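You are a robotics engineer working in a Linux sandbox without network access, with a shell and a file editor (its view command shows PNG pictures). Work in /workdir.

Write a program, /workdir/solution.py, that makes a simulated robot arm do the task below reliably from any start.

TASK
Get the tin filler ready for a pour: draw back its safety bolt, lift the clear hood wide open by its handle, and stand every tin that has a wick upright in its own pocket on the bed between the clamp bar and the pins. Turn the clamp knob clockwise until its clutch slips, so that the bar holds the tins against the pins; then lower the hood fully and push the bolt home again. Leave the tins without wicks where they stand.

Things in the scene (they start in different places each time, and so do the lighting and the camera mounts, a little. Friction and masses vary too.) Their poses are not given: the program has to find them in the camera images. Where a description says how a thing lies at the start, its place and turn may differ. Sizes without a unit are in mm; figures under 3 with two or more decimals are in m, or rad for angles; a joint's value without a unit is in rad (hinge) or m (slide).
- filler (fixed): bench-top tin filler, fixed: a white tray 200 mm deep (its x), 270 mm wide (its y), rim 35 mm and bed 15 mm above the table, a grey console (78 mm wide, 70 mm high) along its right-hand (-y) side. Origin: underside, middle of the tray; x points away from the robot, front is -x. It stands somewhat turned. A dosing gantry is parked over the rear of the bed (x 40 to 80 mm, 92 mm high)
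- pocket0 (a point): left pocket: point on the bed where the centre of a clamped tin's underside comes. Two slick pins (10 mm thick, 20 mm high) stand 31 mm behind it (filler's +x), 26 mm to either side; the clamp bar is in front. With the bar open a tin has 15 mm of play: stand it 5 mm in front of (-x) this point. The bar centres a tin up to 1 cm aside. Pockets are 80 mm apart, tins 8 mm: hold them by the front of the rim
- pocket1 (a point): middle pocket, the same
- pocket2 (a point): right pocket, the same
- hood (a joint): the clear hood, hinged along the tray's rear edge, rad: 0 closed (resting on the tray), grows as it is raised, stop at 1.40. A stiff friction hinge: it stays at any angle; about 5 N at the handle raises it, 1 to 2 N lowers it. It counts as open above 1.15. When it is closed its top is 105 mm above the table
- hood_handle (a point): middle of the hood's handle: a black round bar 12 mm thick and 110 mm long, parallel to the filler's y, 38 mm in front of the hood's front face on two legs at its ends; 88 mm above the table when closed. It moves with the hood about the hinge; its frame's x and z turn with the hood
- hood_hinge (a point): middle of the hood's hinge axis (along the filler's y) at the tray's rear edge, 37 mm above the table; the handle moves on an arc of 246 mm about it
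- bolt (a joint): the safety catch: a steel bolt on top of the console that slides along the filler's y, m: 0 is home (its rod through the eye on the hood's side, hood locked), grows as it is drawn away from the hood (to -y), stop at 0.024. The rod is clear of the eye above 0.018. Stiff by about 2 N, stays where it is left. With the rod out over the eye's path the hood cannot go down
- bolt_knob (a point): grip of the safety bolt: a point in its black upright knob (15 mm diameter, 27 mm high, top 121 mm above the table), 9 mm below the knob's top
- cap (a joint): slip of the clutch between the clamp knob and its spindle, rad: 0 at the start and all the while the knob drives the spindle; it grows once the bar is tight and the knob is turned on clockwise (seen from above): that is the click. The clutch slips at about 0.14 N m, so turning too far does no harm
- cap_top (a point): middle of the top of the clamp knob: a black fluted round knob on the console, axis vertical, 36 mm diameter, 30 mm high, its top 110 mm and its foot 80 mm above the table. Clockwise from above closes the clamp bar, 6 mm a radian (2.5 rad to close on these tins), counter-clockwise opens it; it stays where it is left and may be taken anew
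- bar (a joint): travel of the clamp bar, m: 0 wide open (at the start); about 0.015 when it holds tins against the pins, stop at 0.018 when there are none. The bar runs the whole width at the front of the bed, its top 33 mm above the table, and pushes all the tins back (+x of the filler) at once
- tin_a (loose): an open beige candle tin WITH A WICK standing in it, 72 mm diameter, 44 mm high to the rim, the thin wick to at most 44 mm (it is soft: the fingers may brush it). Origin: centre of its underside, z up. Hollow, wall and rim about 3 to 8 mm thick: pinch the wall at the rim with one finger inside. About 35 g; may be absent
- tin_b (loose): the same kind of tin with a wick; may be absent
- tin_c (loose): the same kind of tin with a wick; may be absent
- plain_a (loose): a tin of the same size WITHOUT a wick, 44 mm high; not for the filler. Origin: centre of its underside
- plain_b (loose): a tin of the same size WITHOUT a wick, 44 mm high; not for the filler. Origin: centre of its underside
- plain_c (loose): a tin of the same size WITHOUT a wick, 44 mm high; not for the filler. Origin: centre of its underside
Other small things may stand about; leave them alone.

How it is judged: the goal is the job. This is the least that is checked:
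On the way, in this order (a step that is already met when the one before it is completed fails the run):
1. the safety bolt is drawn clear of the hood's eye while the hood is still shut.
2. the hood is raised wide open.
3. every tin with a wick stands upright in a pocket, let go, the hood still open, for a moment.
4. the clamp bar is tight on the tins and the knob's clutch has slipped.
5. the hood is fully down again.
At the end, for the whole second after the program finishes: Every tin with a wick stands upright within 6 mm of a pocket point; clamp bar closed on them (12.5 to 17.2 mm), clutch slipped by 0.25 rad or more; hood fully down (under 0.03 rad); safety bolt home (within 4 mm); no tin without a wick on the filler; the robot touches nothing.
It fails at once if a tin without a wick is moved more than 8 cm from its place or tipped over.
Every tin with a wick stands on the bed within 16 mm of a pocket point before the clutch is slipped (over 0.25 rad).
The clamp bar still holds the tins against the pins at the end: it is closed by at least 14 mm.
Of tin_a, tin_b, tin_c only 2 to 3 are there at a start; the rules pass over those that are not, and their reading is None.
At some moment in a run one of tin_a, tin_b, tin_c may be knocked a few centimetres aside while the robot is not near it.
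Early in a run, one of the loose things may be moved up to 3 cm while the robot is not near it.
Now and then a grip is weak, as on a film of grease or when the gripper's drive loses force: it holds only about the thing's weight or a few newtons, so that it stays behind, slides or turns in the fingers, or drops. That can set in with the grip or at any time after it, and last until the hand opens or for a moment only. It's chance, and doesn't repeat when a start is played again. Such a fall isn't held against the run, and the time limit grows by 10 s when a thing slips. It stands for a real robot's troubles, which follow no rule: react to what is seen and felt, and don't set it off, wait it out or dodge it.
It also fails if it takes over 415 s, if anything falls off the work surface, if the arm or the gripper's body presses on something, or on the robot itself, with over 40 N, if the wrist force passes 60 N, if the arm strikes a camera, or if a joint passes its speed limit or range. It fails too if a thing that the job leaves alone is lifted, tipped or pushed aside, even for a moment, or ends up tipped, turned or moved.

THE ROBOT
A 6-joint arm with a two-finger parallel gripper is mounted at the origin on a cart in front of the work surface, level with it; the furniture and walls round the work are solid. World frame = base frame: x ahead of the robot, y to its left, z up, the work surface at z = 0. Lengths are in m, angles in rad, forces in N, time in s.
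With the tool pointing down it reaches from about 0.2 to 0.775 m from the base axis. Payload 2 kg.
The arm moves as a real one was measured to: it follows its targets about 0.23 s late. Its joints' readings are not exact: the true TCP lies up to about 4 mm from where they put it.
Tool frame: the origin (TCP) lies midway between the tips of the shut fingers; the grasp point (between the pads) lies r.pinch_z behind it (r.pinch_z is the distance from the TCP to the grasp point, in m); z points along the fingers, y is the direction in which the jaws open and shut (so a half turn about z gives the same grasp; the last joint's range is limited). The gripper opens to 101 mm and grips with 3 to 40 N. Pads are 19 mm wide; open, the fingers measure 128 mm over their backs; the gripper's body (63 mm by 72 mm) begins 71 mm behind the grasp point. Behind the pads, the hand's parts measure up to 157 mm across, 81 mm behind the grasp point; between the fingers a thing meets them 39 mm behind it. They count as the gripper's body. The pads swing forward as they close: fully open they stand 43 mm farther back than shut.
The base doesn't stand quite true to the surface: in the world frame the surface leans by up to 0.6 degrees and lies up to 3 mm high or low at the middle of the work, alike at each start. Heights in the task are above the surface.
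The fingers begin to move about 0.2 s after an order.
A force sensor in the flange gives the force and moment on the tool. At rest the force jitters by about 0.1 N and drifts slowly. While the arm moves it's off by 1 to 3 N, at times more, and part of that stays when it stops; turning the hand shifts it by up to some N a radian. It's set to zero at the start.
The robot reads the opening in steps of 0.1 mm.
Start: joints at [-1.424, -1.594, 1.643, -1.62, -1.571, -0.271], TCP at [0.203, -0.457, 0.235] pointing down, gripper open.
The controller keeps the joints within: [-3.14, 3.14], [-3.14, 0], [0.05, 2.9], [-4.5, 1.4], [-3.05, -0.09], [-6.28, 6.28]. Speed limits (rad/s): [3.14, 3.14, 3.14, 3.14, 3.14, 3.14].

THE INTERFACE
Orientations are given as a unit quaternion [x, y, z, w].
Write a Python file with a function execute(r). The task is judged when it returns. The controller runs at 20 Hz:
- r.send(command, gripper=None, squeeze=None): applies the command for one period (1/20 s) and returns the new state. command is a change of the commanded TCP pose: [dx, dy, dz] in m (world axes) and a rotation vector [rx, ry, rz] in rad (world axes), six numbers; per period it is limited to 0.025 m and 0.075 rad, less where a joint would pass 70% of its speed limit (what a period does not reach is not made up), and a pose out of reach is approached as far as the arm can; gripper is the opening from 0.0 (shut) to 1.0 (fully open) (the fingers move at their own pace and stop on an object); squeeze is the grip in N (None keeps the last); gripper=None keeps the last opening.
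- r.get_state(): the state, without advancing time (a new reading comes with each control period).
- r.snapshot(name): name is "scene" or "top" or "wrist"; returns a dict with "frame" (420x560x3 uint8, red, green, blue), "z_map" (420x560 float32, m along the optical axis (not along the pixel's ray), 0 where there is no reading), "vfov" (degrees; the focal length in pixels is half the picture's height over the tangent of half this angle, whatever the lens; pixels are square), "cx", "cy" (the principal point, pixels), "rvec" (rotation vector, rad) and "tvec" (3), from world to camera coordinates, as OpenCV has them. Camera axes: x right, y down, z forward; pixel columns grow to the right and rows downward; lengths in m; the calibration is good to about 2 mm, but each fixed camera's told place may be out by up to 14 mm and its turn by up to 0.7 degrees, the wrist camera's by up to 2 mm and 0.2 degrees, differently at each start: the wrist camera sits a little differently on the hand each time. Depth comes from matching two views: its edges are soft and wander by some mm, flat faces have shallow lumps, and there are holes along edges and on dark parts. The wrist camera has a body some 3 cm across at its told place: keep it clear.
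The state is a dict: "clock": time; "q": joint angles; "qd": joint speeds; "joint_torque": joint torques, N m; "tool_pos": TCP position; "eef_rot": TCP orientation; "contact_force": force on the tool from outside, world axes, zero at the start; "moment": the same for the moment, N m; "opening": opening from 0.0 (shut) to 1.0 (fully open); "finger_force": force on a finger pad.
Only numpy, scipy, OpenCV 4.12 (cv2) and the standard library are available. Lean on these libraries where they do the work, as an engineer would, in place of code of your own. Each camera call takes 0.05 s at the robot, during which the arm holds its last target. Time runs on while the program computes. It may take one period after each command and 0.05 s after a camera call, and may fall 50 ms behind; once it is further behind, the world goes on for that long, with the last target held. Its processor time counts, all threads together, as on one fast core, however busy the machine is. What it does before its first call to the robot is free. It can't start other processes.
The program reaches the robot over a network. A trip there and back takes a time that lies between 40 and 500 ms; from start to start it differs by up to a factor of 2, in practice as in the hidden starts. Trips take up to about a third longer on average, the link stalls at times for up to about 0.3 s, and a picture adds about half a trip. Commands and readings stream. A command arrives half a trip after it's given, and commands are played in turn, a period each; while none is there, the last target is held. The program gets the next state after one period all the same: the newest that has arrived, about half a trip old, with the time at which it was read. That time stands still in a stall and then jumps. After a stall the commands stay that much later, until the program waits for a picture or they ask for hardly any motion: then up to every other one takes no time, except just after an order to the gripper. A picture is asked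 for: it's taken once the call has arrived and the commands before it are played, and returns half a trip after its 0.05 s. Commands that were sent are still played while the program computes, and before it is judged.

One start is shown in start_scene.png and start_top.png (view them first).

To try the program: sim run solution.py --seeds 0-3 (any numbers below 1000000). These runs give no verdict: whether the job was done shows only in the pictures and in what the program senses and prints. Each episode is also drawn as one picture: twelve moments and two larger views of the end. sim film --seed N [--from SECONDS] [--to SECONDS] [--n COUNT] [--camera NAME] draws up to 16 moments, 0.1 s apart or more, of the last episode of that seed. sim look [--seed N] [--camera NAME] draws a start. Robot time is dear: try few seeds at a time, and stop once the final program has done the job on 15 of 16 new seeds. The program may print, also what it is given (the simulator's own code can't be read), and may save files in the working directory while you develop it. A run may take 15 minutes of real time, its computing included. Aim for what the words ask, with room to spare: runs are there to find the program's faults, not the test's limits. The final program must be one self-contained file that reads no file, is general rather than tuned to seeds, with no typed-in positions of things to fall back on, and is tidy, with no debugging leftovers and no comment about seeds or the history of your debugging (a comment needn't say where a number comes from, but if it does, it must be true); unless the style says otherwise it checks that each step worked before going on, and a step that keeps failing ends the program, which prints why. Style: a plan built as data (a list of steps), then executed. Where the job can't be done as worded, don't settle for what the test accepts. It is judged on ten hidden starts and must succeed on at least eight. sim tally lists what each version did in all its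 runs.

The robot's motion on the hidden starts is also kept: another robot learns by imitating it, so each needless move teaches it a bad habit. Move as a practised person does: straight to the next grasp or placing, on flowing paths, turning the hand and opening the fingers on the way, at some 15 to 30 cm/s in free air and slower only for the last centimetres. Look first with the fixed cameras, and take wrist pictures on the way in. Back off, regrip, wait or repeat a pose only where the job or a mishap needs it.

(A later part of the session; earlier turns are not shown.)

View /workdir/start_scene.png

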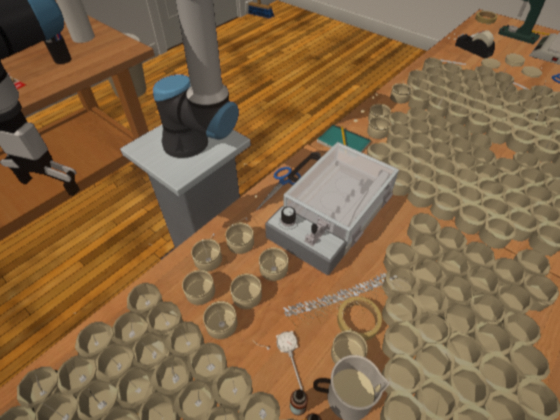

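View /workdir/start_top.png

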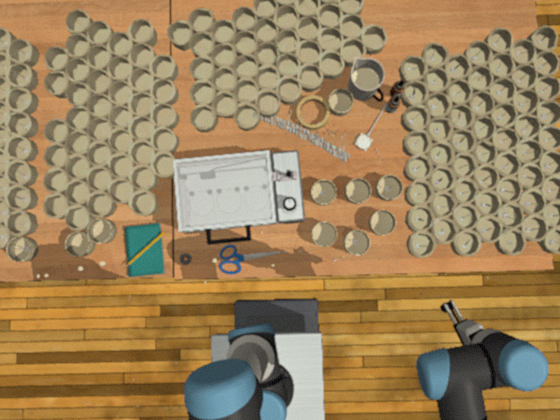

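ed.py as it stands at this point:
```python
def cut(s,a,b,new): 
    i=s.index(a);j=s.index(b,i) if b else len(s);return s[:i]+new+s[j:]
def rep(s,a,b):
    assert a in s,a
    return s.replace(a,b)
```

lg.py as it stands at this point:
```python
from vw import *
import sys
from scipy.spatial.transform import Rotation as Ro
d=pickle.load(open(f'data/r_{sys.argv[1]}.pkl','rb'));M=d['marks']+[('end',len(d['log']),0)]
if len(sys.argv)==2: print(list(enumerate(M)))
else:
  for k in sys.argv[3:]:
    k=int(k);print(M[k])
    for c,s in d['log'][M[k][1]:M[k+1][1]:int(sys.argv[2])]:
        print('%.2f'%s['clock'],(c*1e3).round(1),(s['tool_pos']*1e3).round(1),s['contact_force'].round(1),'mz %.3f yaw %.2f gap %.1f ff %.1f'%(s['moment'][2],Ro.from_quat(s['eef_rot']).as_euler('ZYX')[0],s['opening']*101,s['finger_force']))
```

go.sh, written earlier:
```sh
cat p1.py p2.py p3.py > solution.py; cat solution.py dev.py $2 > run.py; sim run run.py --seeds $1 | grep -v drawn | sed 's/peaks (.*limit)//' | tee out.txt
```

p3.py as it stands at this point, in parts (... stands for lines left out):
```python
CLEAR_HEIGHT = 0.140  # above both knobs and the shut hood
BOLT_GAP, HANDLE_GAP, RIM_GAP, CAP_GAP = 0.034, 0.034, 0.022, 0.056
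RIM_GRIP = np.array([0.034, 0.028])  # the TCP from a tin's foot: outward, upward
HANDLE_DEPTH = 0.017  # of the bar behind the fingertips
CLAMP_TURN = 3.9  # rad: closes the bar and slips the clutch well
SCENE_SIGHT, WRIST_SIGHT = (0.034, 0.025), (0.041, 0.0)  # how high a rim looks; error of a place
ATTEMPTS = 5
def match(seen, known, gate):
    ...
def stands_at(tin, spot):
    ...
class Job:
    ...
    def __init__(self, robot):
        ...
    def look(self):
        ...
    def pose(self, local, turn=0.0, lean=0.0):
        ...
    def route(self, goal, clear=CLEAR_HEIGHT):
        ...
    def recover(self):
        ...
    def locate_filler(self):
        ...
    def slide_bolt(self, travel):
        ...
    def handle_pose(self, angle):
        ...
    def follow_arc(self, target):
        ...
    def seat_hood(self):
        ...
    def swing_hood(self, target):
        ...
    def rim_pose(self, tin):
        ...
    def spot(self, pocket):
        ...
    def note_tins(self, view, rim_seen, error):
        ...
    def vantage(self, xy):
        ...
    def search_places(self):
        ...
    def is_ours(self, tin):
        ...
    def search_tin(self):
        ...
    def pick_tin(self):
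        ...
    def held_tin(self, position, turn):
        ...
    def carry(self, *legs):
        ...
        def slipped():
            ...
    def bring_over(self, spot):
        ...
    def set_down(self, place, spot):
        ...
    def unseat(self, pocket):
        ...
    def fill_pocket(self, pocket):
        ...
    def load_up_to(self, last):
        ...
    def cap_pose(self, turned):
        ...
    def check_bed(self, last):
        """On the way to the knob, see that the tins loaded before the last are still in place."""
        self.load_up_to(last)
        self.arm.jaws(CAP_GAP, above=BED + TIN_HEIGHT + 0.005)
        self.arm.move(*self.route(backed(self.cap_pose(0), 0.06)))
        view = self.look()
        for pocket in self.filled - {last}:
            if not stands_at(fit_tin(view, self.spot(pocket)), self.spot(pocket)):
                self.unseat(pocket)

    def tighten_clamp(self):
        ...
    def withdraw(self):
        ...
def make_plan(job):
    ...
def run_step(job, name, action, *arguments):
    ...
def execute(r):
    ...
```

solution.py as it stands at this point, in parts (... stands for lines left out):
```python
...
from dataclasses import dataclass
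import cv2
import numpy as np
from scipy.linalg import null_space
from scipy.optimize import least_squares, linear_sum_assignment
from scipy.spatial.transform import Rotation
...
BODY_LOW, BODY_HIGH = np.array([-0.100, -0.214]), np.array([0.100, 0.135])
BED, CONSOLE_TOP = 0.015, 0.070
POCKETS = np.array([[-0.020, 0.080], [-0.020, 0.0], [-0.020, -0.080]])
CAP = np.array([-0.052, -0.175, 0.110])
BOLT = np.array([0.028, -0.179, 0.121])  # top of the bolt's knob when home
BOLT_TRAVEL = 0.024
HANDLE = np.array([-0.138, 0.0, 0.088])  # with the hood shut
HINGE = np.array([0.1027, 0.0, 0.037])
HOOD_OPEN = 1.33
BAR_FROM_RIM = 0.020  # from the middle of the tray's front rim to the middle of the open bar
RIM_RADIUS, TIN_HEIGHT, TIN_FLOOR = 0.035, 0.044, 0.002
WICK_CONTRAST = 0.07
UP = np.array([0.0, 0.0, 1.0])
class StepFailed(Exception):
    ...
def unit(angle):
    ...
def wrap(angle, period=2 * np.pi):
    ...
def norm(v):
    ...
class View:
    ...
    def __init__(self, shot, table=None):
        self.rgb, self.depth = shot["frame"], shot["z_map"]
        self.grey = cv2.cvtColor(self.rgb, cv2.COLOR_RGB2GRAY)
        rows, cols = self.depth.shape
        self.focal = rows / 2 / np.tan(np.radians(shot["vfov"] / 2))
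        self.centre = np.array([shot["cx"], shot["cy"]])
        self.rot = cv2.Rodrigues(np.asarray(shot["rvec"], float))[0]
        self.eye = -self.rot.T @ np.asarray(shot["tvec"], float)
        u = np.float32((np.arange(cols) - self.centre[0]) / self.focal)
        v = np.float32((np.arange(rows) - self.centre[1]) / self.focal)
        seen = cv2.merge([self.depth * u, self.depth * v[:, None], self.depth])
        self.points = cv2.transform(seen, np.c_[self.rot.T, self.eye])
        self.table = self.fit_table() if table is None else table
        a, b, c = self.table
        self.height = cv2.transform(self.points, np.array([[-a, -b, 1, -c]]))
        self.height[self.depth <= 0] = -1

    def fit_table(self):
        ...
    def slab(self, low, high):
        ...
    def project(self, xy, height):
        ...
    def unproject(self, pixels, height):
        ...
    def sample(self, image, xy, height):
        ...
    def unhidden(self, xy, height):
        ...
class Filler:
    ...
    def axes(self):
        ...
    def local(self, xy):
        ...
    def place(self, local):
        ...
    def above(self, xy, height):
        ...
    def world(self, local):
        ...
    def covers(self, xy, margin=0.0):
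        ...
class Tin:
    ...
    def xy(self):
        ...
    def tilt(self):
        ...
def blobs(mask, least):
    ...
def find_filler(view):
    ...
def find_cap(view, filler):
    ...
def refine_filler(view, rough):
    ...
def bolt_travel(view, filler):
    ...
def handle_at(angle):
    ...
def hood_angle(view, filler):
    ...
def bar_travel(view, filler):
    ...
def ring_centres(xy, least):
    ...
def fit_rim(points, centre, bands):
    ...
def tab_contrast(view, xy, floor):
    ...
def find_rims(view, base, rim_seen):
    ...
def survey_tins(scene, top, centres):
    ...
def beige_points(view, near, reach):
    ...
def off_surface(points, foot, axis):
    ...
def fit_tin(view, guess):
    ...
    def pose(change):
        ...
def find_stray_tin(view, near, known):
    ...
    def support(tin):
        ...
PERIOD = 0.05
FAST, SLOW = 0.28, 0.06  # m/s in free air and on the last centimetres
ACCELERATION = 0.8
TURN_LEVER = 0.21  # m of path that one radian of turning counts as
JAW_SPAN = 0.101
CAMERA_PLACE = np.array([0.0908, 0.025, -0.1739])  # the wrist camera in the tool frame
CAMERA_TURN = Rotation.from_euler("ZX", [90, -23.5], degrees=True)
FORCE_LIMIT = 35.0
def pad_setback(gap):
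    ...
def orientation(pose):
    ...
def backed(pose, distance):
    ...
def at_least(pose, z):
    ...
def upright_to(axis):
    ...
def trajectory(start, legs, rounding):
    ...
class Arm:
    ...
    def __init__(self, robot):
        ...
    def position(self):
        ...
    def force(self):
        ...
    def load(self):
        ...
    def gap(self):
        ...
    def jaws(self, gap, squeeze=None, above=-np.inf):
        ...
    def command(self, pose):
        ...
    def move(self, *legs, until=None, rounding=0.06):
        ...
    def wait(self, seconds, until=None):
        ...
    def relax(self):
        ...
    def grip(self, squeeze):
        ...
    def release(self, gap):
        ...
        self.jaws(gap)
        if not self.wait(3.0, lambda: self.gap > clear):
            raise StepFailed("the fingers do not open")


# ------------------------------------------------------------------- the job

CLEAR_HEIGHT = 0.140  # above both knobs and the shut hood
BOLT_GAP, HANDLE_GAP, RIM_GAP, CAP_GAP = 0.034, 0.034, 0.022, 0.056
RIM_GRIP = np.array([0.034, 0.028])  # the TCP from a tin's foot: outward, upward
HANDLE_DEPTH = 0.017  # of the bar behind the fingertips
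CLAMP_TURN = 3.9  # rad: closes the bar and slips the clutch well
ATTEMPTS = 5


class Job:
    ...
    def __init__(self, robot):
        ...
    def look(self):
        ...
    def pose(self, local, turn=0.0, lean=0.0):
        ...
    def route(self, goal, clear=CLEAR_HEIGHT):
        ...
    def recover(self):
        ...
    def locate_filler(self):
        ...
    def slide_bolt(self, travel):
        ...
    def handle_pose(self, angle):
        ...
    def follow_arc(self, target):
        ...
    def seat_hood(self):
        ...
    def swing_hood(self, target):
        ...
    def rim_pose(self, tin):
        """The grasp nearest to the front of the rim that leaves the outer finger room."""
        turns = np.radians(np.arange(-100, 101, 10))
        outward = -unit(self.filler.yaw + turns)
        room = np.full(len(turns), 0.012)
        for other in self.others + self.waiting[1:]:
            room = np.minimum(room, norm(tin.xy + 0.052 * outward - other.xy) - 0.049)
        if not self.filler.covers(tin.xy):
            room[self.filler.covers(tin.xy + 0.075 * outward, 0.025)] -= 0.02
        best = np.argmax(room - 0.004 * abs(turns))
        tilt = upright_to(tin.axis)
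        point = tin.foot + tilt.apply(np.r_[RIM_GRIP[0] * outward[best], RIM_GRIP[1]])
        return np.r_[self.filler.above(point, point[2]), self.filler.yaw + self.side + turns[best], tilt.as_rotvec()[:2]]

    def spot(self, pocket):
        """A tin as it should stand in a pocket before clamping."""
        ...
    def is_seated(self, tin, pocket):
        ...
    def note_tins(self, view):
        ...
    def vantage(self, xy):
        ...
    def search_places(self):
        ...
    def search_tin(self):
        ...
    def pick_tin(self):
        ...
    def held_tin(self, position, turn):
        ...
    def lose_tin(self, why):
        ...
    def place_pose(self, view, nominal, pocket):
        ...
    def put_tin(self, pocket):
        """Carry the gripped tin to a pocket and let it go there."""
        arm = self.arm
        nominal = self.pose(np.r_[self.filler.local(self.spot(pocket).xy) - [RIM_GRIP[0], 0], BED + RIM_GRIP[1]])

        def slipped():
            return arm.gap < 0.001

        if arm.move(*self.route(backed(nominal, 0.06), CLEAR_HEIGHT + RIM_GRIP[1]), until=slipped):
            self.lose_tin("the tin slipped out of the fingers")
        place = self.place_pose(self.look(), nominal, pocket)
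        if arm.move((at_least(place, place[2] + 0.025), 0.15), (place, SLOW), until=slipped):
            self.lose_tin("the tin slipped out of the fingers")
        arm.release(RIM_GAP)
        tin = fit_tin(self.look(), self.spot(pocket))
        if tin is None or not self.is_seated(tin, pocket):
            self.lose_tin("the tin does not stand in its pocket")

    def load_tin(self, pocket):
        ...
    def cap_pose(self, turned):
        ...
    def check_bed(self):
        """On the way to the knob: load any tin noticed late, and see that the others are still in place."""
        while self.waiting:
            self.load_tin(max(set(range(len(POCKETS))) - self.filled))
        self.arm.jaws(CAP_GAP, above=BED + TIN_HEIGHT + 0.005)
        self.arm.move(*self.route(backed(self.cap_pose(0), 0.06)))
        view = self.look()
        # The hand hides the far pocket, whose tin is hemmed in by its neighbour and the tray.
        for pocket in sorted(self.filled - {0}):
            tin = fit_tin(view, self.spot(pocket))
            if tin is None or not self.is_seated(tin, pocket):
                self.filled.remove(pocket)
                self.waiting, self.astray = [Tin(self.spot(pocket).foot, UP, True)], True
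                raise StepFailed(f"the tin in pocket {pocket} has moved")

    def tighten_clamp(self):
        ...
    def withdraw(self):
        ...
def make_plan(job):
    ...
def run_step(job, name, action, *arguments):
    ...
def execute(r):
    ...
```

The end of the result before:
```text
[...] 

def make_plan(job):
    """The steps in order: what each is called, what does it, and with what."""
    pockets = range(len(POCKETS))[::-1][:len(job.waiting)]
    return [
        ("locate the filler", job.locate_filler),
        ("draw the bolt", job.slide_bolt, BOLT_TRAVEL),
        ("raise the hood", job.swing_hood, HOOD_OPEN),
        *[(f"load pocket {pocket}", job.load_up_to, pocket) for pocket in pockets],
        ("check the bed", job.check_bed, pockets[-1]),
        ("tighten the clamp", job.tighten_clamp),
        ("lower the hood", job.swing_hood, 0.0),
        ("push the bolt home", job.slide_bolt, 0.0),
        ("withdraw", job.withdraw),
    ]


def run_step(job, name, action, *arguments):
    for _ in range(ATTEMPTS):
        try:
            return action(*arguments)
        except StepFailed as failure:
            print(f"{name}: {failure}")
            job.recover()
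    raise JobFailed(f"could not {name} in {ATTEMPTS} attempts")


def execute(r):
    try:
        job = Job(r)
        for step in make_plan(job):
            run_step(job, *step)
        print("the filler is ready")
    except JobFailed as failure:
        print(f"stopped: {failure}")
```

```bash
cd /workdir; python3 - <<'E'
from ed import *
s=open('p1.py').read()
s=rep(s,"table=None, white=1.0):","table=None, white=1.0, error=(0.0, 0.0)):")
s=rep(s,'np.asarray(shot["tvec"], float)','np.asarray(shot["tvec"], float) - np.r_[error, 0]')
open('p1.py','w').write(s)
s=open('p3.py').read()
s=cut(s,"        if not self.filler.covers(tin.xy):\n            room","    def spot",'''        room[self.filler.covers(tin.xy + 0.075 * outward, 0.025)] -= 0.02
        best = np.argmin(abs(turns)) if self.filler.covers(tin.xy) else np.argmax(room - 0.004 * abs(turns))
        tilt = upright_to(tin.axis)
        point = tin.foot + tilt.apply(np.r_[RIM_GRIP[0] * outward[best], RIM_GRIP[1]])
        heading = self.filler.yaw + self.side + turns[best]
        return np.r_[self.filler.above(point, point[2]), heading, tilt.as_rotvec()[:2]]

''')
s=rep(s,"CLEAR_HEIGHT + RIM_GRIP[1]","CARRY_HEIGHT");s=rep(s,"the shut hood\nBOLT_GAP","the shut hood\nCARRY_HEIGHT = 0.176  # the same with a tin hanging from the fingers\nBOLT_GAP")
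s=rep(s,"until=slipped)","until=slipped, rounding=0.045)")
s=rep(s,"        for pocket in self.filled - {last}:","        # The hand hides the far pocket, whose tin is hemmed in by its neighbour and the tray.\n        for pocket in sorted(self.filled - {0}, reverse=True):")
s=rep(s,"see that the tins loaded before the last are","see that the loaded tins are")
open('p3.py','w').write(s)
E
rm -f data/r_*; cat p1.py p2.py p3.py > solution.py; sed -n '1,/- motion/p' solution.py; sim run solution.py --seeds 200-207 | sed 's/peaks (.*limit)//'
```

```text
"""Get the tin filler ready for a pour: unbolt, open, load the wick tins, clamp, close, bolt."""
from dataclasses import dataclass

import cv2
import numpy as np
from scipy.linalg import null_space
from scipy.optimize import least_squares, linear_sum_assignment
from scipy.spatial.transform import Rotation

cv2.setNumThreads(1)

# The filler, in its own frame (m); heights are above the table.
BODY_LOW, BODY_HIGH = np.array([-0.100, -0.214]), np.array([0.100, 0.135])
BED, CONSOLE_TOP = 0.015, 0.070
POCKETS = np.array([[-0.020, 0.080], [-0.020, 0.0], [-0.020, -0.080]])
CAP = np.array([-0.052, -0.175, 0.110])
BOLT = np.array([0.028, -0.179, 0.121])  # top of the bolt's knob when home
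BOLT_TRAVEL = 0.024
HANDLE = np.array([-0.138, 0.0, 0.088])  # with the hood shut
HINGE = np.array([0.1027, 0.0, 0.037])
HOOD_OPEN = 1.33
BAR_FROM_RIM = 0.0185  # from the middle of the tray's front rim to the middle of the open bar

RIM_RADIUS, TIN_HEIGHT, TIN_FLOOR = 0.035, 0.044, 0.002
WICK_CONTRAST = 0.075
HAND_DEPTH = 0.163  # the hand's grey parts are nearer to the wrist camera than this
UP = np.array([0.0, 0.0, 1.0])


class JobFailed(Exception):
    """The job cannot go on; the message says why."""


class StepFailed(JobFailed):
    """An attempt at a step went wrong, and another may do better."""


def unit(angle):
    return np.stack([np.cos(angle), np.sin(angle)], axis=-1)


def wrap(angle, period=2 * np.pi):
    return (angle + period / 2) % period - period / 2


def norm(v):
    return np.linalg.norm(v, axis=-1)


# ---------------------------------------------------------------- perception

class View:
    """One picture, with a world point and a height above the table for each pixel."""

    def __init__(self, shot, table=None, white=1.0, error=(0.0, 0.0)):
        self.white = white  # the blueness of a neutral surface in this light
        self.rgb, self.depth = shot["frame"], shot["z_map"]
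        self.grey = cv2.cvtColor(self.rgb, cv2.COLOR_RGB2GRAY)
        rows, cols = self.depth.shape
        self.focal = rows / 2 / np.tan(np.radians(shot["vfov"] / 2))
        self.centre = np.array([shot["cx"], shot["cy"]])
        self.rot = cv2.Rodrigues(np.asarray(shot["rvec"], float))[0]
        self.eye = -self.rot.T @ np.asarray(shot["tvec"], float) - np.r_[error, 0]
        u = np.float32((np.arange(cols) - self.centre[0]) / self.focal)
        v = np.float32((np.arange(rows) - self.centre[1]) / self.focal)
        seen = cv2.merge([self.depth * u, self.depth * v[:, None], self.depth])
        self.points = cv2.transform(seen, np.c_[self.rot.T, self.eye])
        self.table = self.fit_table() if table is None else table
        a, b, c = self.table
        self.height = cv2.transform(self.points, np.array([[-a, -b, 1, -c]]))
        self.height[self.depth <= 0] = -1

    def fit_table(self):
        """The table as z = a x + b y + c."""
        p = self.points[::4, ::4].reshape(-1, 3)
        red, green, _ = np.float32(self.rgb[::4, ::4].reshape(-1, 3)).T
        p = np.float64(p[(abs(p[:, 2]) < 0.04) & (red > 1.2 * green)])
        if len(p) < 100:
            raise StepFailed("the table is not in view")
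        terms = np.c_[p[:, :2], np.ones(len(p))]
        plane = np.array([0, 0, np.median(p[:, 2])])
        for band in (0.02, 0.01, 0.006, 0.004):
            near = abs(terms @ plane - p[:, 2]) < band
            plane = np.linalg.lstsq(terms[near], p[near, 2], rcond=None)[0]
        return plane

    def slab(self, low, high):
        """Rows of x, y and height for the points between two heights."""
        inside = (self.height > low) & (self.height < high)
        return np.c_[self.points[inside][:, :2], self.height[inside]]

    def project(self, xy, height):
        """Pixels and depths of places at a height above the table."""
        xy = np.atleast_2d(xy)
        seen = (np.c_[xy, xy @ self.table[:2] + self.table[2] + height] - self.eye) @ self.rot.T
        return seen[:, :2] / seen[:, 2:] * self.focal + self.centre, seen[:, 2]

    def unproject(self, pixels, height):
        """Places at a height above the table that the pixels show."""
        pixels = np.atleast_2d(pixels)
        rays = np.c_[(pixels - self.centre) / self.focal, np.ones(len(pixels))] @ self.rot
        normal = np.r_[-self.table[:2], 1]
        reach = (height + self.table[2] - normal @ self.eye) / (rays @ normal)
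        return (self.eye + rays * reach[:, None])[:, :2]

    def sample(self, image, xy, height):
        """An image's values at such places; 0 outside the picture."""
        pixels = np.float32(self.project(xy, height)[0])[None]
        return np.float32(cv2.remap(image, pixels, None, cv2.INTER_NEAREST)[0])

    def unhidden(self, xy, height):
        """Which of such places are in the picture with nothing in front of them."""
        return self.sample(self.depth, xy, height) > self.project(xy, height)[1] * 0.975


@dataclass
class Filler:
    xy: np.ndarray
    yaw: float
    table: np.ndarray

    @property
    def axes(self):
        return unit(np.array([self.yaw, self.yaw + np.pi / 2]))

    def local(self, xy):
        return (np.asarray(xy)[..., :2] - self.xy) @ self.axes.T

    def place(self, local):
        return np.asarray(local)[..., :2] @ self.axes + self.xy

    def above(self, xy, height):
        return np.r_[xy[:2], xy[:2] @ self.table[:2] + self.table[2] + height]

    def world(self, local):
        return self.above(self.place(local), local[2])

    def covers(self, xy, margin=0.0):
        p = self.local(xy)
        return np.all((p > BODY_LOW - margin) & (p < BODY_HIGH + margin), axis=-1)


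@dataclass(eq=False)
class Tin:
    foot: np.ndarray  # centre of the underside: x, y, height
    axis: np.ndarray  # from the foot to the mouth
    wick: bool = False

    @property
    def xy(self):
        return (self.foot + self.axis * TIN_HEIGHT / 2)[:2]

    @property
    def tilt(self):
        return np.arccos(np.clip(self.axis[2], -1, 1))


def blueness(rgb):
    rgb = np.float32(rgb)
    return 2 * rgb[..., 2] / (rgb[..., 0] + rgb[..., 1] + 1)


def blobs(mask, least):
    """Pixel lists of a mask's connected parts, largest first."""
    _, labels, stats, _ = cv2.connectedComponentsWithStats(np.uint8(mask), connectivity=4)
    areas = stats[1:, cv2.CC_STAT_AREA]
    return [cv2.findNonZero(np.uint8(labels == i + 1))[:, 0] for i in np.argsort(-areas) if areas[i] >= least]


def find_filler(view):
    """Rough pose of the shut filler: the raised block of its size in the overhead picture."""
    raised = cv2.medianBlur(np.uint8((view.height > 0.055) & (view.height < 0.135)), 5)
    for blob in blobs(cv2.morphologyEx(raised, cv2.MORPH_OPEN, np.ones((15, 15))), 4000):
        xy = view.unproject(cv2.convexHull(blob)[:, 0], 0.09)
        centre, size, degrees = cv2.minAreaRect(np.float32(xy))
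        if np.all(abs(np.sort(size) - (BODY_HIGH - BODY_LOW)) < 0.04):
            yaw = wrap(np.radians(degrees) + (np.pi / 2 if size[0] > size[1] else 0), np.pi)
            filler = Filler(np.array(centre), yaw, np.zeros(3))
            filler.xy = filler.place(-(BODY_LOW + BODY_HIGH) / 2)
            return filler
    raise StepFailed("the filler is not in the overhead picture")


def find_cap(view, filler):
    """Centre of the bright disc on the clamp knob and the heading of its pointer."""
    guess = np.float32(filler.place(CAP))
    near = cv2.inRange(view.points, np.r_[guess - 0.06, CAP[2] - 0.02], np.r_[guess + 0.06, CAP[2] + 0.02])
    grey = cv2.medianBlur(view.grey, 3) & cv2.dilate(near, np.ones((9, 9)))
    for threshold in (80, 100, 65, 125, 50, 155):
        for blob in blobs(grey > threshold, 300):
            outline = np.float32(view.unproject(cv2.convexHull(blob)[:, 0], CAP[2] + 0.0005) * 1000)
            centre, radius = cv2.minEnclosingCircle(outline)
            if 12 < radius < 15 and cv2.contourArea(outline) > 0.87 * np.pi * radius ** 2:
                centre, headings = np.array(centre) / 1000, np.radians(np.arange(360))
                shade = sum(view.sample(view.grey, centre + r * unit(headings), CAP[2])
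                            for r in np.linspace(0.005, 0.011, 7))
                return centre, headings[np.argmin(shade)]
    raise StepFailed("the clamp knob is not in view")


def refine_filler(view, rough):
    """Exact pose from a wrist picture: the clamp knob gives the place, the console's side the turn."""
    cap, _ = find_cap(view, rough)
    filler = Filler(rough.xy + cap - rough.place(CAP), rough.yaw, view.table)
    side = view.slab(0.050, 0.062)[:, :2]
    side = side[np.all(abs(filler.local(side) - [0, BODY_LOW[1]]) < [0.08, 0.012], axis=1)]
    if len(side) < 60:
        raise StepFailed("the console's side is not in view")
    dx, dy = cv2.fitLine(side, cv2.DIST_HUBER, 0.001, 1e-5, 1e-5).ravel()[:2]
    filler.yaw += wrap(np.arctan2(dy, dx) - filler.yaw, np.pi)
    filler.xy = filler.xy + cap - filler.place(CAP)
    return filler


def bolt_travel(view, filler):
    """How far the bolt is drawn, from the top of its knob."""
    top = filler.local(view.slab(BOLT[2] - 0.005, BOLT[2] + 0.004)) - BOLT[:2]
    top = top[np.all(abs(top + [0, BOLT_TRAVEL / 2]) < [0.009, 0.026], axis=1)]
    if len(top) < 30:
        raise StepFailed("the bolt's knob is not in view")
    return -np.percentile(top[:, 1], [3, 97]).mean()


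def handle_at(angle):
    """Middle of the handle in the filler's frame at a hood angle."""
    return HINGE + Rotation.from_euler("y", angle).apply(HANDLE - HINGE)


def hood_angle(view, filler):
    """The hood's angle: the one that lays the most points on the handle's bar."""
    points = view.slab(HANDLE[2] - 0.01, 0.30)
    local = filler.local(points)
    profile = np.c_[local[:, 0], points[:, 2]]
    on_arc = abs(norm(profile - HINGE[::2]) - norm(HANDLE - HINGE)) < 0.01
    profile = profile[on_arc & (abs(abs(local[:, 1]) - 0.043) < 0.005)]
    angles = np.arange(-0.04, 1.45, 0.004)
    bar_tops = handle_at(angles)[:, ::2] + [0, 0.005]
    votes = np.exp(-(norm(profile[:, None] - bar_tops) / 0.007) ** 2).sum(axis=0)
    if votes.max() < 15:
        raise StepFailed("the hood's handle is not in view")
    return angles[np.argmax(votes)]


def bar_travel(view, filler):
    """How far the clamp bar has closed, from its distance to the tray's front rim."""
    local = filler.local(view.slab(0.0295, 0.038))
    x = local[abs(local[:, 1] + 0.108) < 0.008, 0]
    rim, bar = x[abs(x + 0.096) < 0.01], x[abs(x + 0.066) < 0.017]
    if min(len(rim), len(bar)) < 20:
        raise StepFailed("the clamp bar is not in view")
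    return np.median(bar) - np.median(rim) - BAR_FROM_RIM


def ring_centres(xy, least):
    """Centres of rings of a tin's size among some points, best first."""
    cell, half = 0.003, 14
    if len(xy) < 20:
        return []
    corner = xy.min(axis=0) - half * cell
    cells = np.int32(np.round((xy - corner) / cell))
    grid = np.zeros(cells.max(axis=0) + half + 1, np.float32)
    grid[cells[:, 0], cells[:, 1]] = 1
    radius = np.hypot(*np.mgrid[-half:half + 1, -half:half + 1]) * cell
    ring, hollow = abs(radius - RIM_RADIUS) < cell, radius < 0.026
    score = cv2.filter2D(grid, -1, ring / ring.sum() - 2 * hollow / hollow.sum(), borderType=cv2.BORDER_CONSTANT)
    centres = []
    while True:
        _, best, _, spot = cv2.minMaxLoc(score)
        if best < least:
            return centres
        centres.append(corner + np.array(spot[::-1]) * cell)
        cv2.circle(score, spot, round(0.066 / cell), 0, -1)


def fit_rim(points, centre, bands):
    """Centre of the circle of a tin's size through the nearby points, and those points."""
    points = points[norm(points[:, :2] - centre) < RIM_RADIUS + 0.015]
    for band in bands:
        rim = points[abs(norm(points[:, :2] - centre) - RIM_RADIUS) < band]
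        spokes = rim[:, :2] - centre
        radii = norm(spokes)
        centre = centre + np.linalg.lstsq(spokes / radii[:, None], radii - RIM_RADIUS, rcond=None)[0]
    return centre, rim


def tab_contrast(view, xy, floor):
    """A wick stands on a steel tab, which is bluer than the beige floor in light and in shadow."""
    grid = np.mgrid[-0.018:0.0181:0.0015, -0.018:0.0181:0.0015].reshape(2, -1).T
    blue = blueness(view.sample(view.rgb, xy + grid, floor))
    seen, radius = view.unhidden(xy + grid, floor), norm(grid)
    middle, around = radius < 0.008, (radius > 0.012) & (radius < 0.02)
    if seen[middle].mean() < 0.3 or seen[around].mean() < 0.2:
        return 0.0
    return np.percentile(blue[middle & seen], 85) - np.median(blue[around & seen])


def find_rims(view, base, rim_seen):
    """Centres of the tins standing on a base, and of the taller stock tins around them.

    rim_seen is how high this camera's soft depth shows the rim of a tin.
    """
    points = view.slab(base + rim_seen - 0.009, base + rim_seen + 0.02)
    points = points[norm(points[:, :2]) < 0.82]
    tins, stock = [], []
    for centre in ring_centres(points[:, :2], 0.25):
        centre, rim = fit_rim(points, centre, (0.007, 0.005, 0.004))
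        inside = centre + 0.015 * unit(np.arange(0, 6.2, 0.2))
        red, green, _ = view.sample(view.rgb, inside, base + 0.025).T
        hollow = view.unhidden(inside, base + 0.025) & (red < 1.2 * green)
        if len(rim) > 20 and hollow.mean() > 0.4 and np.mean(red > 1.25 * green) < 0.2:
            too_high = np.percentile(rim[:, 2], 85) - rim_seen - base
            (tins if abs(too_high) < 0.0055 else stock).append(centre)
    return tins, stock


def survey_tins(scene, top, centres):
    """The tins at centres found in the scene picture; either fixed camera may see a wick."""
    rims = (np.array(centres)[:, None] + RIM_RADIUS * unit(np.arange(0, 6.2, 0.4))).reshape(-1, 2)
    shifts = np.mgrid[-0.04:0.041:0.004, -0.04:0.041:0.004].T
    fits = [np.clip(top.sample(top.height, (row[:, None] + rims).reshape(-1, 2), 0.03), 0, 0.018)
            .reshape(len(row), -1).mean(axis=1) for row in shifts]
    shift = shifts.reshape(-1, 2)[np.argmax(fits)]
    return [Tin(np.r_[xy, 0], UP, max(tab_contrast(scene, xy, 0.004), tab_contrast(top, xy + shift, 0.004))
                > WICK_CONTRAST) for xy in centres]


def beige_points(view, near, reach):
    """Points of a tin's colour around a place, and their normals."""
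    grid = np.dstack([view.points[::3, ::3, :2], view.height[::3, ::3]])
    rgb = np.float32(cv2.blur(view.rgb, (3, 3))[::3, ::3])
    beige = (rgb[..., 0] < 1.2 * rgb[..., 1]) & (rgb[..., 1] > 45)
    beige &= (blueness(rgb) < 0.93 * view.white) & (view.depth[::3, ::3] > HAND_DEPTH)
    v, u = np.nonzero((beige & (grid[..., 2] > -0.005) & (norm(grid[..., :2] - near) < reach))[1:-1, 1:-1])
    normals = np.cross(grid[v + 2, u + 1] - grid[v, u + 1], grid[v + 1, u + 2] - grid[v + 1, u])
    return np.float64(grid[v + 1, u + 1]), normals / (norm(normals)[:, None] + 1e-12)


def off_surface(points, foot, axis):
    """Signed distance of points from the nearer of a tin's wall and floor."""
    offsets = points - foot
    along = offsets @ axis
    outside = np.sqrt(np.maximum((offsets ** 2).sum(axis=1) - along ** 2, 0)) - RIM_RADIUS
    wall = np.copysign(np.hypot(outside, along - np.clip(along, 0, TIN_HEIGHT - 0.002)), outside)
    floor = np.copysign(np.hypot(along - TIN_FLOOR, np.maximum(outside, 0)), along - TIN_FLOOR)
    return np.where(abs(wall) < abs(floor), wall, floor)


def fit_tin(view, guess):
    """Full pose of a tin near a guess, from a wrist picture; None if there is none."""
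    points, _ = beige_points(view, guess.xy, 0.055)
    points = points[abs(off_surface(points, guess.foot, guess.axis)) < 0.015]
    if len(points) < 80:
        return None
    points = points[::len(points) // 400 + 1]
    across = null_space(guess.axis[None])

    def pose(change):
        axis = guess.axis + across @ change[3:] / RIM_RADIUS
        axis /= norm(axis)
        return guess.foot + change[:3] + (guess.axis - axis) * TIN_HEIGHT / 2, axis

    change = np.zeros(5)
    for scale in (0.003, 0.0008):
        fit = least_squares(lambda c: off_surface(points, *pose(c)), change, loss="cauchy",
                            f_scale=scale, x_scale=0.005, ftol=1e-3, max_nfev=12)
        change = fit.x
    if np.mean(abs(fit.fun) < 0.002) < 0.55:
        return None
    foot, axis = pose(change)
    tab = foot + 0.004 * axis
    return Tin(foot, axis, tab_contrast(view, tab[:2], tab[2]) > WICK_CONTRAST)


def find_stray_tin(view, near, known):
    """A tin in any attitude near a place, other than the known ones; None if there is none.

    Two points of a wall and their normals give a candidate for the axis.
    """
    points, normals = beige_points(view, near, 0.2)
    free = np.ones(len(points), bool)
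    for tin in known:
        free &= (norm(points[:, :2] - tin.xy) > 0.042) | (points[:, 2] > tin.foot[2] + 0.056)
    points, normals = points[free], normals[free]
    if len(points) < 100:
        return None
    random = np.random.default_rng(0)
    pairs = random.integers(len(points), size=(2, 20000))
    axes = np.cross(*normals[pairs])
    centres = points[pairs] + RIM_RADIUS * normals[pairs] * random.choice([-1, 1], (*pairs.shape, 1))
    agree = (norm(axes) > 0.5) & (norm(np.cross(centres[0] - centres[1], axes)) < 0.005)
    agree &= norm(centres[0] - centres[1]) < TIN_HEIGHT
    few, candidates = points[::len(points) // 800 + 1], []
    for centre, axis in list(zip(centres.mean(axis=0)[agree], axes[agree]))[:150]:
        axis = axis / norm(axis)
        along = (few - centre) @ axis
        on_wall = (abs(norm(np.cross(few - centre, axis)) - RIM_RADIUS) < 0.003) & (abs(along) < TIN_HEIGHT)
        if on_wall.sum() > 15:
            middle = centre + axis * (along[on_wall].min() + along[on_wall].max()) / 2
            candidates += [Tin(middle - way * TIN_HEIGHT / 2, way) for way in (axis, -axis)]

    def support(tin):
        return np.sum(abs(off_surface(few, tin.foot, tin.axis)) < 0.002)

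    fits = [fit_tin(view, tin) for tin in sorted(candidates, key=support)[-4:]]
    fits = [tin for tin in fits if tin and support(tin) * len(points) / len(few) > 120]
    return max(fits, key=support, default=None)


# -------------------------------------------------------------------- motion
seed 200: ran (55.32 s)
  : {'wrist_N': 25.83, 'joint_speed': 0.42}
  printed:
    the filler is ready
seed 201: ran (56.22 s, 0.09 s of it while the program computed)
  : {'wrist_N': 19.05, 'joint_speed': 0.42}
  printed:
    the filler is ready
seed 202: ran (67.85 s)
  : {'wrist_N': 18.96, 'joint_speed': 0.42}
  printed:
    the filler is ready
seed 203: ran (76.91 s, 0.05 s of it while the program computed)
  : {'wrist_N': 18.31, 'joint_speed': 0.43}
  printed:
    load pocket 2: the tin slipped out of the fingers
    the filler is ready
seed 204: ran (75.17 s, 0.05 s of it while the program computed)
  : {'wrist_N': 18.82, 'joint_speed': 0.42}
  printed:
    load pocket 2: the tin slipped out of the fingers
    the filler is ready
seed 205: ran (66.19 s)
  : {'wrist_N': 37.07, 'joint_speed': 0.42}
  printed:
    tighten the clamp: the hand met too much resistance
    tighten the clamp: the hand met too much resistance
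    tighten the clamp: the hand met too much resistance
    tighten the clamp: the hand met too much resistance
    tighten the clamp: the hand met too much resistance
    stopped: could not tighten the clamp in 5 attempts
seed 206: ran (69.17 s)
  : {'wrist_N': 18.23, 'joint_speed': 0.42}
  printed:
    load pocket 2: the tin slipped out of the fingers
    load pocket 1: the tin slipped out of the fingers
    the filler is ready
seed 207: ran (57.68 s, 0.05 s of it while the program computed)
  : {'wrist_N': 29.54, 'joint_speed': 0.42}
  printed:
    the filler is ready
seed 200 drawn, picture: /workdir/pics/film_71_200.png
seed 201 drawn, picture: /workdir/pics/film_71_201.png
seed 202 drawn, picture: /workdir/pics/film_71_202.png
seed 203 drawn, picture: /workdir/pics/film_71_203.png
seed 204 drawn, picture: /workdir/pics/film_71_204.png
seed 205 drawn, picture: /workdir/pics/film_71_205.png
seed 206 drawn, picture: /workdir/pics/film_71_206.png
seed 207 drawn, picture: /workdir/pics/film_71_207.png
8 run
```

```bash
cd /workdir; sh go.sh 205 | head -14; n=$(grep -o 'r_[0-9]*\.pkl' out.txt | tr -dc '0-9'); echo $n; k=$(python3 lg.py $n | grep -o "([0-9]*, ('tighten" | tr -dc 0-9); python3 lg.py $n 4 $k | head -60;  python3 lg.py $n 4 1
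```

```text
seed 205: ran (66.95 s, 0.07 s of it while the program computed)
  : {'wrist_N': 37.07, 'joint_speed': 0.42}
  printed:
    tighten the clamp: the hand met too much resistance
    tighten the clamp: the hand met too much resistance
    tighten the clamp: the hand met too much resistance
    tighten the clamp: the hand met too much resistance
    tighten the clamp: the hand met too much resistance
    stopped: could not tighten the clamp in 5 attempts
    left 3 plain moved mm [1, 1, 1]
    data/r_64305.pkl
1 run
== 64305
0 locate t1 F4 | 1 draw t4 F15 | 2 raise t7 F18 | 3 load t15 F6 | 4 load t25 F11 | 5 check t34 F3 | 6 tighten t36 F39
64305
('tighten the clamp', 584, 14)
35.85 [504.2 -82.7 146.8] [504.7 -78.2 147.8] [ 0.4 -0.6  1.2] mz -0.019 yaw -1.30 gap 56.0 ff 0.0
36.05 [504.2 -82.7 126.6] [504.3 -81.8 147.9] [ 0.1  0.3 -0.1] mz -0.008 yaw -1.29 gap 56.0 ff 0.0
36.26 [504.2 -82.7 103.3] [504.3 -82.6 145.9] [-0.4 -0.4  0.1] mz -0.010 yaw -1.29 gap 56.0 ff 0.0
36.42 [504.2 -82.7  91.4] [504.5 -82.7 134.4] [ 0.5 -0.8  0.9] mz -0.009 yaw -1.29 gap 56.0 ff 0.0
36.62 [504.2 -82.7  88. ] [504.4 -82.7 112.2] [-0.5 -1.  -0.2] mz 0.003 yaw -1.29 gap 56.0 ff 0.0
36.85 [504.2 -82.7  88. ] [504.3 -82.7  96.7] [-0.6 -0.1  0.7] mz -0.004 yaw -1.29 gap 56.0 ff 0.0
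37.03 [504.2 -82.7  88. ] [504.2 -82.7  90.2] [-0.2  0.1  0.4] mz -0.016 yaw -1.29 gap 56.0 ff 0.0
37.12 [504.2 -82.7  88. ] [504.2 -82.6  89. ] [ 0.5 -0.5  0.9] mz -0.018 yaw -1.29 gap 56.0 ff 0.0
37.43 [504.2 -82.7  88. ] [504.2 -82.7  88.2] [-2.5  0.2  5.6] mz -0.002 yaw -1.29 gap 35.3 ff 16.3
37.62 [504.2 -82.7  88.2] [504.2 -82.7  88.2] [-2.6  0.2  6.3] mz -0.004 yaw -1.29 gap 35.3 ff 16.4
37.85 [504.2 -82.7  88.2] [504.2 -82.7  88.3] [-2.4 -0.   5.5] mz 0.017 yaw -1.29 gap 35.3 ff 16.3
38.05 [504.2 -82.7  88.2] [504.1 -82.7  88.3] [-2.  -0.2  3.5] mz 0.018 yaw -1.34 gap 35.3 ff 16.2
38.25 [504.2 -82.7  88.2] [503.9 -82.8  88.3] [-4.7 -0.2  4.3] mz 0.036 yaw -1.46 gap 35.3 ff 16.3
38.46 [504.2 -82.7  88.2] [503.6 -82.8  88.2] [-9.3 -0.6  9. ] mz 0.036 yaw -1.67 gap 35.3 ff 16.6
38.66 [504.2 -82.7  88.2] [503.2 -82.7  88.2] [-13.2   1.1  12.4] mz 0.057 yaw -1.91 gap 35.3 ff 17.0
38.85 [504.2 -82.7  88.2] [502.9 -82.5  88.2] [-16.1   1.6  14.7] mz 0.055 yaw -2.16 gap 35.3 ff 17.4
39.06 [504.2 -82.7  88.2] [502.6 -82.2  88.1] [-20.7   5.   17. ] mz 0.061 yaw -2.43 gap 35.3 ff 17.7
39.26 [504.2 -82.7  88.2] [502.5 -81.8  88.1] [-24.8   8.4  19.8] mz 0.044 yaw -2.70 gap 35.3 ff 17.9
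39.45 [504.2 -82.7  88.2] [502.4 -81.4  88.1] [-23.2  11.6  20.5] mz 0.035 yaw -2.95 gap 35.3 ff 17.8
39.65 [504.2 -82.7  88.2] [502.5 -81.   88. ] [-24.9  13.   20.3] mz 0.028 yaw 3.07 gap 35.3 ff 17.9
39.86 [502.5 -81.   88. ] [502.6 -80.7  88. ] [-24.8  18.8  21.6] mz 0.007 yaw 2.79 gap 35.3 ff 17.8
40.04 [502.5 -81.   88. ] [502.7 -80.3  88. ] [-20.2  18.7  19.8] mz -0.014 yaw 2.57 gap 35.3 ff 17.7
40.25 [502.5 -81.   88. ] [502.8 -81.   88.2] [-1.3  0.2  0.5] mz -0.046 yaw 2.47 gap 41.5 ff 0.0
40.42 [502.5 -81.1  88. ] [502.6 -81.1  88.1] [-1.7  0.6  0.1] mz -0.024 yaw 2.46 gap 55.3 ff 0.0
40.63 [502.6 -81.2  88. ] [502.5 -81.   88. ] [-1.2  0.6  0.3] mz -0.031 yaw 2.45 gap 55.3 ff 0.0
40.86 [502.8 -81.3  88. ] [502.5 -81.1  88. ] [-1.8  0.8 -0.1] mz -0.043 yaw 2.49 gap 55.3 ff 0.0
41.02 [503.  -81.5  88. ] [502.6 -81.1  88. ] [-1.3  0.7  0.6] mz -0.041 yaw 2.57 gap 55.3 ff 0.0
41.23 [503.2 -81.7  88. ] [502.7 -81.2  88. ] [-1.   0.3  0.4] mz -0.038 yaw 2.78 gap 55.3 ff 0.0
41.43 [503.4 -81.8  88. ] [502.9 -81.4  88. ] [-1.4 -1.2 -0.1] mz -0.041 yaw 3.03 gap 55.3 ff 0.0
41.64 [503.5 -82.   88. ] [503.1 -81.6  88. ] [-1.4 -0.   0.4] mz -0.043 yaw -2.99 gap 55.3 ff 0.0
41.83 [503.7 -82.2  88. ] [503.2 -81.7  88. ] [-1.4 -0.4  0.2] mz -0.022 yaw -2.75 gap 55.3 ff 0.0
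42.04 [503.9 -82.3  88. ] [503.4 -81.9  88. ] [-1.  -0.5 -0.6] mz -0.010 yaw -2.47 gap 55.3 ff 0.0
42.26 [504.1 -82.5  88. ] [503.6 -82.1  88. ] [-0.4 -0.9  0.2] mz -0.023 yaw -2.18 gap 55.3 ff 0.0
42.46 [504.2 -82.6  88. ] [503.8 -82.3  88. ] [-0.7 -0.8  0.1] mz -0.002 yaw -1.92 gap 55.3 ff 0.0
42.62 [504.2 -82.7  88. ] [503.9 -82.4  88. ] [-0.7 -0.3  0.7] mz -0.010 yaw -1.70 gap 55.3 ff 0.0
42.86 [504.2 -82.7  88. ] [504.1 -82.6  88. ] [-0.4  0.6  0.1] mz -0.009 yaw -1.45 gap 55.3 ff 0.0
43.05 [504.2 -82.7  88. ] [504.2 -82.6  88. ] [ 0.1 -0.6  0.7] mz 0.004 yaw -1.34 gap 55.3 ff 0.0
43.25 [504.2 -82.7  88. ] [504.2 -82.7  88. ] [-0.2 -0.4  0.1] mz 0.004 yaw -1.30 gap 50.2 ff 0.0
43.45 [504.2 -82.7  88. ] [504.2 -82.7  88.1] [-1.9  0.2  4.5] mz -0.032 yaw -1.29 gap 35.3 ff 16.8
43.66 [504.2 -82.7  88.1] [504.2 -82.7  88.1] [-2.1  0.2  4.3] mz -0.036 yaw -1.29 gap 35.3 ff 16.8
43.84 [504.2 -82.7  88.1] [504.2 -82.7  88.2] [-1.9  0.1  3.9] mz -0.010 yaw -1.29 gap 35.3 ff 16.8
44.07 [504.2 -82.7  88.1] [504.1 -82.7  88.2] [-1.8 -0.   2.8] mz 0.041 yaw -1.35 gap 35.3 ff 16.7
44.22 [504.2 -82.7  88.1] [503.9 -82.8  88.2] [-3.6 -0.9  5. ] mz 0.049 yaw -1.44 gap 35.3 ff 16.8
44.46 [504.2 -82.7  88.1] [503.6 -82.8  88.1] [-8.5 -0.5  7.8] mz 0.169 yaw -1.68 gap 35.3 ff 17.1
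44.67 [504.2 -82.7  88.1] [503.2 -82.7  88.1] [-12.4   1.   10.5] mz 0.171 yaw -1.95 gap 35.3 ff 17.6
44.86 [504.2 -82.7  88.1] [502.9 -82.5  88. ] [-17.2   3.3  14.1] mz 0.175 yaw -2.18 gap 35.3 ff 17.9
45.04 [504.2 -82.7  88.1] [502.7 -82.2  88. ] [-20.6   5.5  16.8] mz 0.161 yaw -2.41 gap 35.3 ff 18.2
45.19 [504.2 -82.7  88.1] [502.5 -82.   88. ] [-23.2   6.8  18.4] mz 0.153 yaw -2.60 gap 35.3 ff 18.4
45.47 [504.2 -82.7  88.1] [502.4 -81.4  88. ] [-26.2  11.3  21.4] mz 0.148 yaw -2.96 gap 35.3 ff 18.6
45.65 [502.4 -81.4  88. ] [502.4 -81.1  87.9] [-25.2  15.1  21.7] mz 0.149 yaw 3.08 gap 35.3 ff 18.5
45.84 [502.4 -81.4  88. ] [502.4 -80.7  87.9] [-24.5  16.2  22.2] mz 0.110 yaw 2.83 gap 35.3 ff 18.5
46.05 [502.4 -81.4  88. ] [502.6 -81.1  88.1] [-0.8  0.1  0.6] mz -0.045 yaw 2.69 gap 40.4 ff 0.0
46.23 [502.4 -81.5  88. ] [502.5 -81.5  88. ] [-1.6 -0.1 -0. ] mz -0.043 yaw 2.66 gap 55.3 ff 0.0
46.43 [502.5 -81.6  88. ] [502.4 -81.5  88. ] [-1.2  0.  -0.2] mz -0.034 yaw 2.65 gap 55.3 ff 0.0
46.62 [502.8 -81.7  88. ] [502.4 -81.5  88. ] [-1.2  0.8  0.1] mz -0.040 yaw 2.68 gap 55.3 ff 0.0
46.85 [503.  -81.8  88. ] [502.5 -81.5  88. ] [-1.2  0.   0.5] mz -0.044 yaw 2.77 gap 55.3 ff 0.0
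47.04 [503.2 -82.   88. ] [502.6 -81.6  88. ] [-1.5  0.7  2.4] mz -0.034 yaw 2.94 gap 55.3 ff 0.0
47.20 [503.4 -82.1  88. ] [502.7 -81.7  88. ] [-1.1  0.2  0.7] mz -0.029 yaw 3.13 gap 55.3 ff 0.0
47.43 [503.6 -82.2  88. ] [503.  -81.8  88. ] [-0.6  0.3  0.5] mz -0.022 yaw -2.85 gap 55.3 ff 0.0
('draw the bolt', 45, 3)
3.62 [565.6 -98.6 159.2] [ 561.  -102.9  160.9] [-0.3  0.1  0.4] mz -0.007 yaw -1.65 gap 101.0 ff 0.0
3.83 [580.  -95.  143.7] [564.2 -99.5 160.1] [-0.6 -0.5  0.3] mz 0.005 yaw -1.66 gap 101.0 ff 0.0
4.03 [583.5 -94.2 127.4] [565.4 -98.8 159.5] [-0.5 -1.1  0.8] mz -0.012 yaw -1.66 gap 101.0 ff 0.0
4.24 [583.5 -94.2 115.5] [574.3 -96.6 150. ] [-0.5  0.  -0. ] mz -0.000 yaw -1.66 gap 86.8 ff 0.0
4.44 [583.5 -94.2 104.2] [581.4 -94.7 134.3] [-0.4  0.6  1.2] mz -0.009 yaw -1.66 gap 58.9 ff 0.0
4.65 [583.5 -94.2 103. ] [583.2 -94.3 120.6] [ 0.3 -0.5  0.3] mz -0.007 yaw -1.66 gap 34.0 ff 0.0
4.84 [583.5 -94.2 103. ] [583.4 -94.2 109.5] [-0.6 -0.6  0.7] mz 0.009 yaw -1.67 gap 34.0 ff 0.0
5.06 [583.5 -94.2 103. ] [583.4 -94.2 104.2] [-0.2 -0.4  0.7] mz -0.008 yaw -1.67 gap 34.0 ff 0.0
5.24 [583.5 -94.2 103. ] [583.5 -94.2 103.3] [-0.5 -0.5  0.5] mz -0.008 yaw -1.67 gap 18.4 ff 0.0
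5.44 [582.8 -95.2 103.3] [582.9 -94.2 103.3] [-8.9  0.6  9. ] mz 0.005 yaw -1.67 gap 14.4 ff 6.3
5.65 [ 582.  -104.3  103.3] [582.9 -94.2 103.3] [-9.   0.6  8.9] mz -0.004 yaw -1.67 gap 14.4 ff 6.4
5.79 [ 581.1 -113.6  103.3] [582.8 -94.3 103.3] [-6.4  1.8  6.4] mz -0.012 yaw -1.67 gap 14.4 ff 6.4
6.04 [ 580.6 -119.1  103.3] [ 582.1 -100.7  103.4] [-5.1  2.1  5. ] mz 0.015 yaw -1.66 gap 14.4 ff 6.5
6.25 [ 580.6 -119.1  103.3] [ 581.3 -109.7  103.4] [-4.   2.7  4.6] mz 0.011 yaw -1.66 gap 14.4 ff 6.5
6.45 [ 580.6 -119.1  103.3] [ 580.7 -116.5  103.4] [-3.7  2.   5. ] mz -0.001 yaw -1.67 gap 14.4 ff 6.5
6.64 [ 580.6 -119.1  103.3] [ 580.5 -118.3  103.4] [-3.8  1.9  4.7] mz 0.008 yaw -1.67 gap 14.4 ff 6.5
6.86 [ 580.6 -119.1  103.3] [ 580.6 -119.   103.3] [-0.1 -0.1  0.2] mz 0.019 yaw -1.67 gap 33.6 ff 0.0
```

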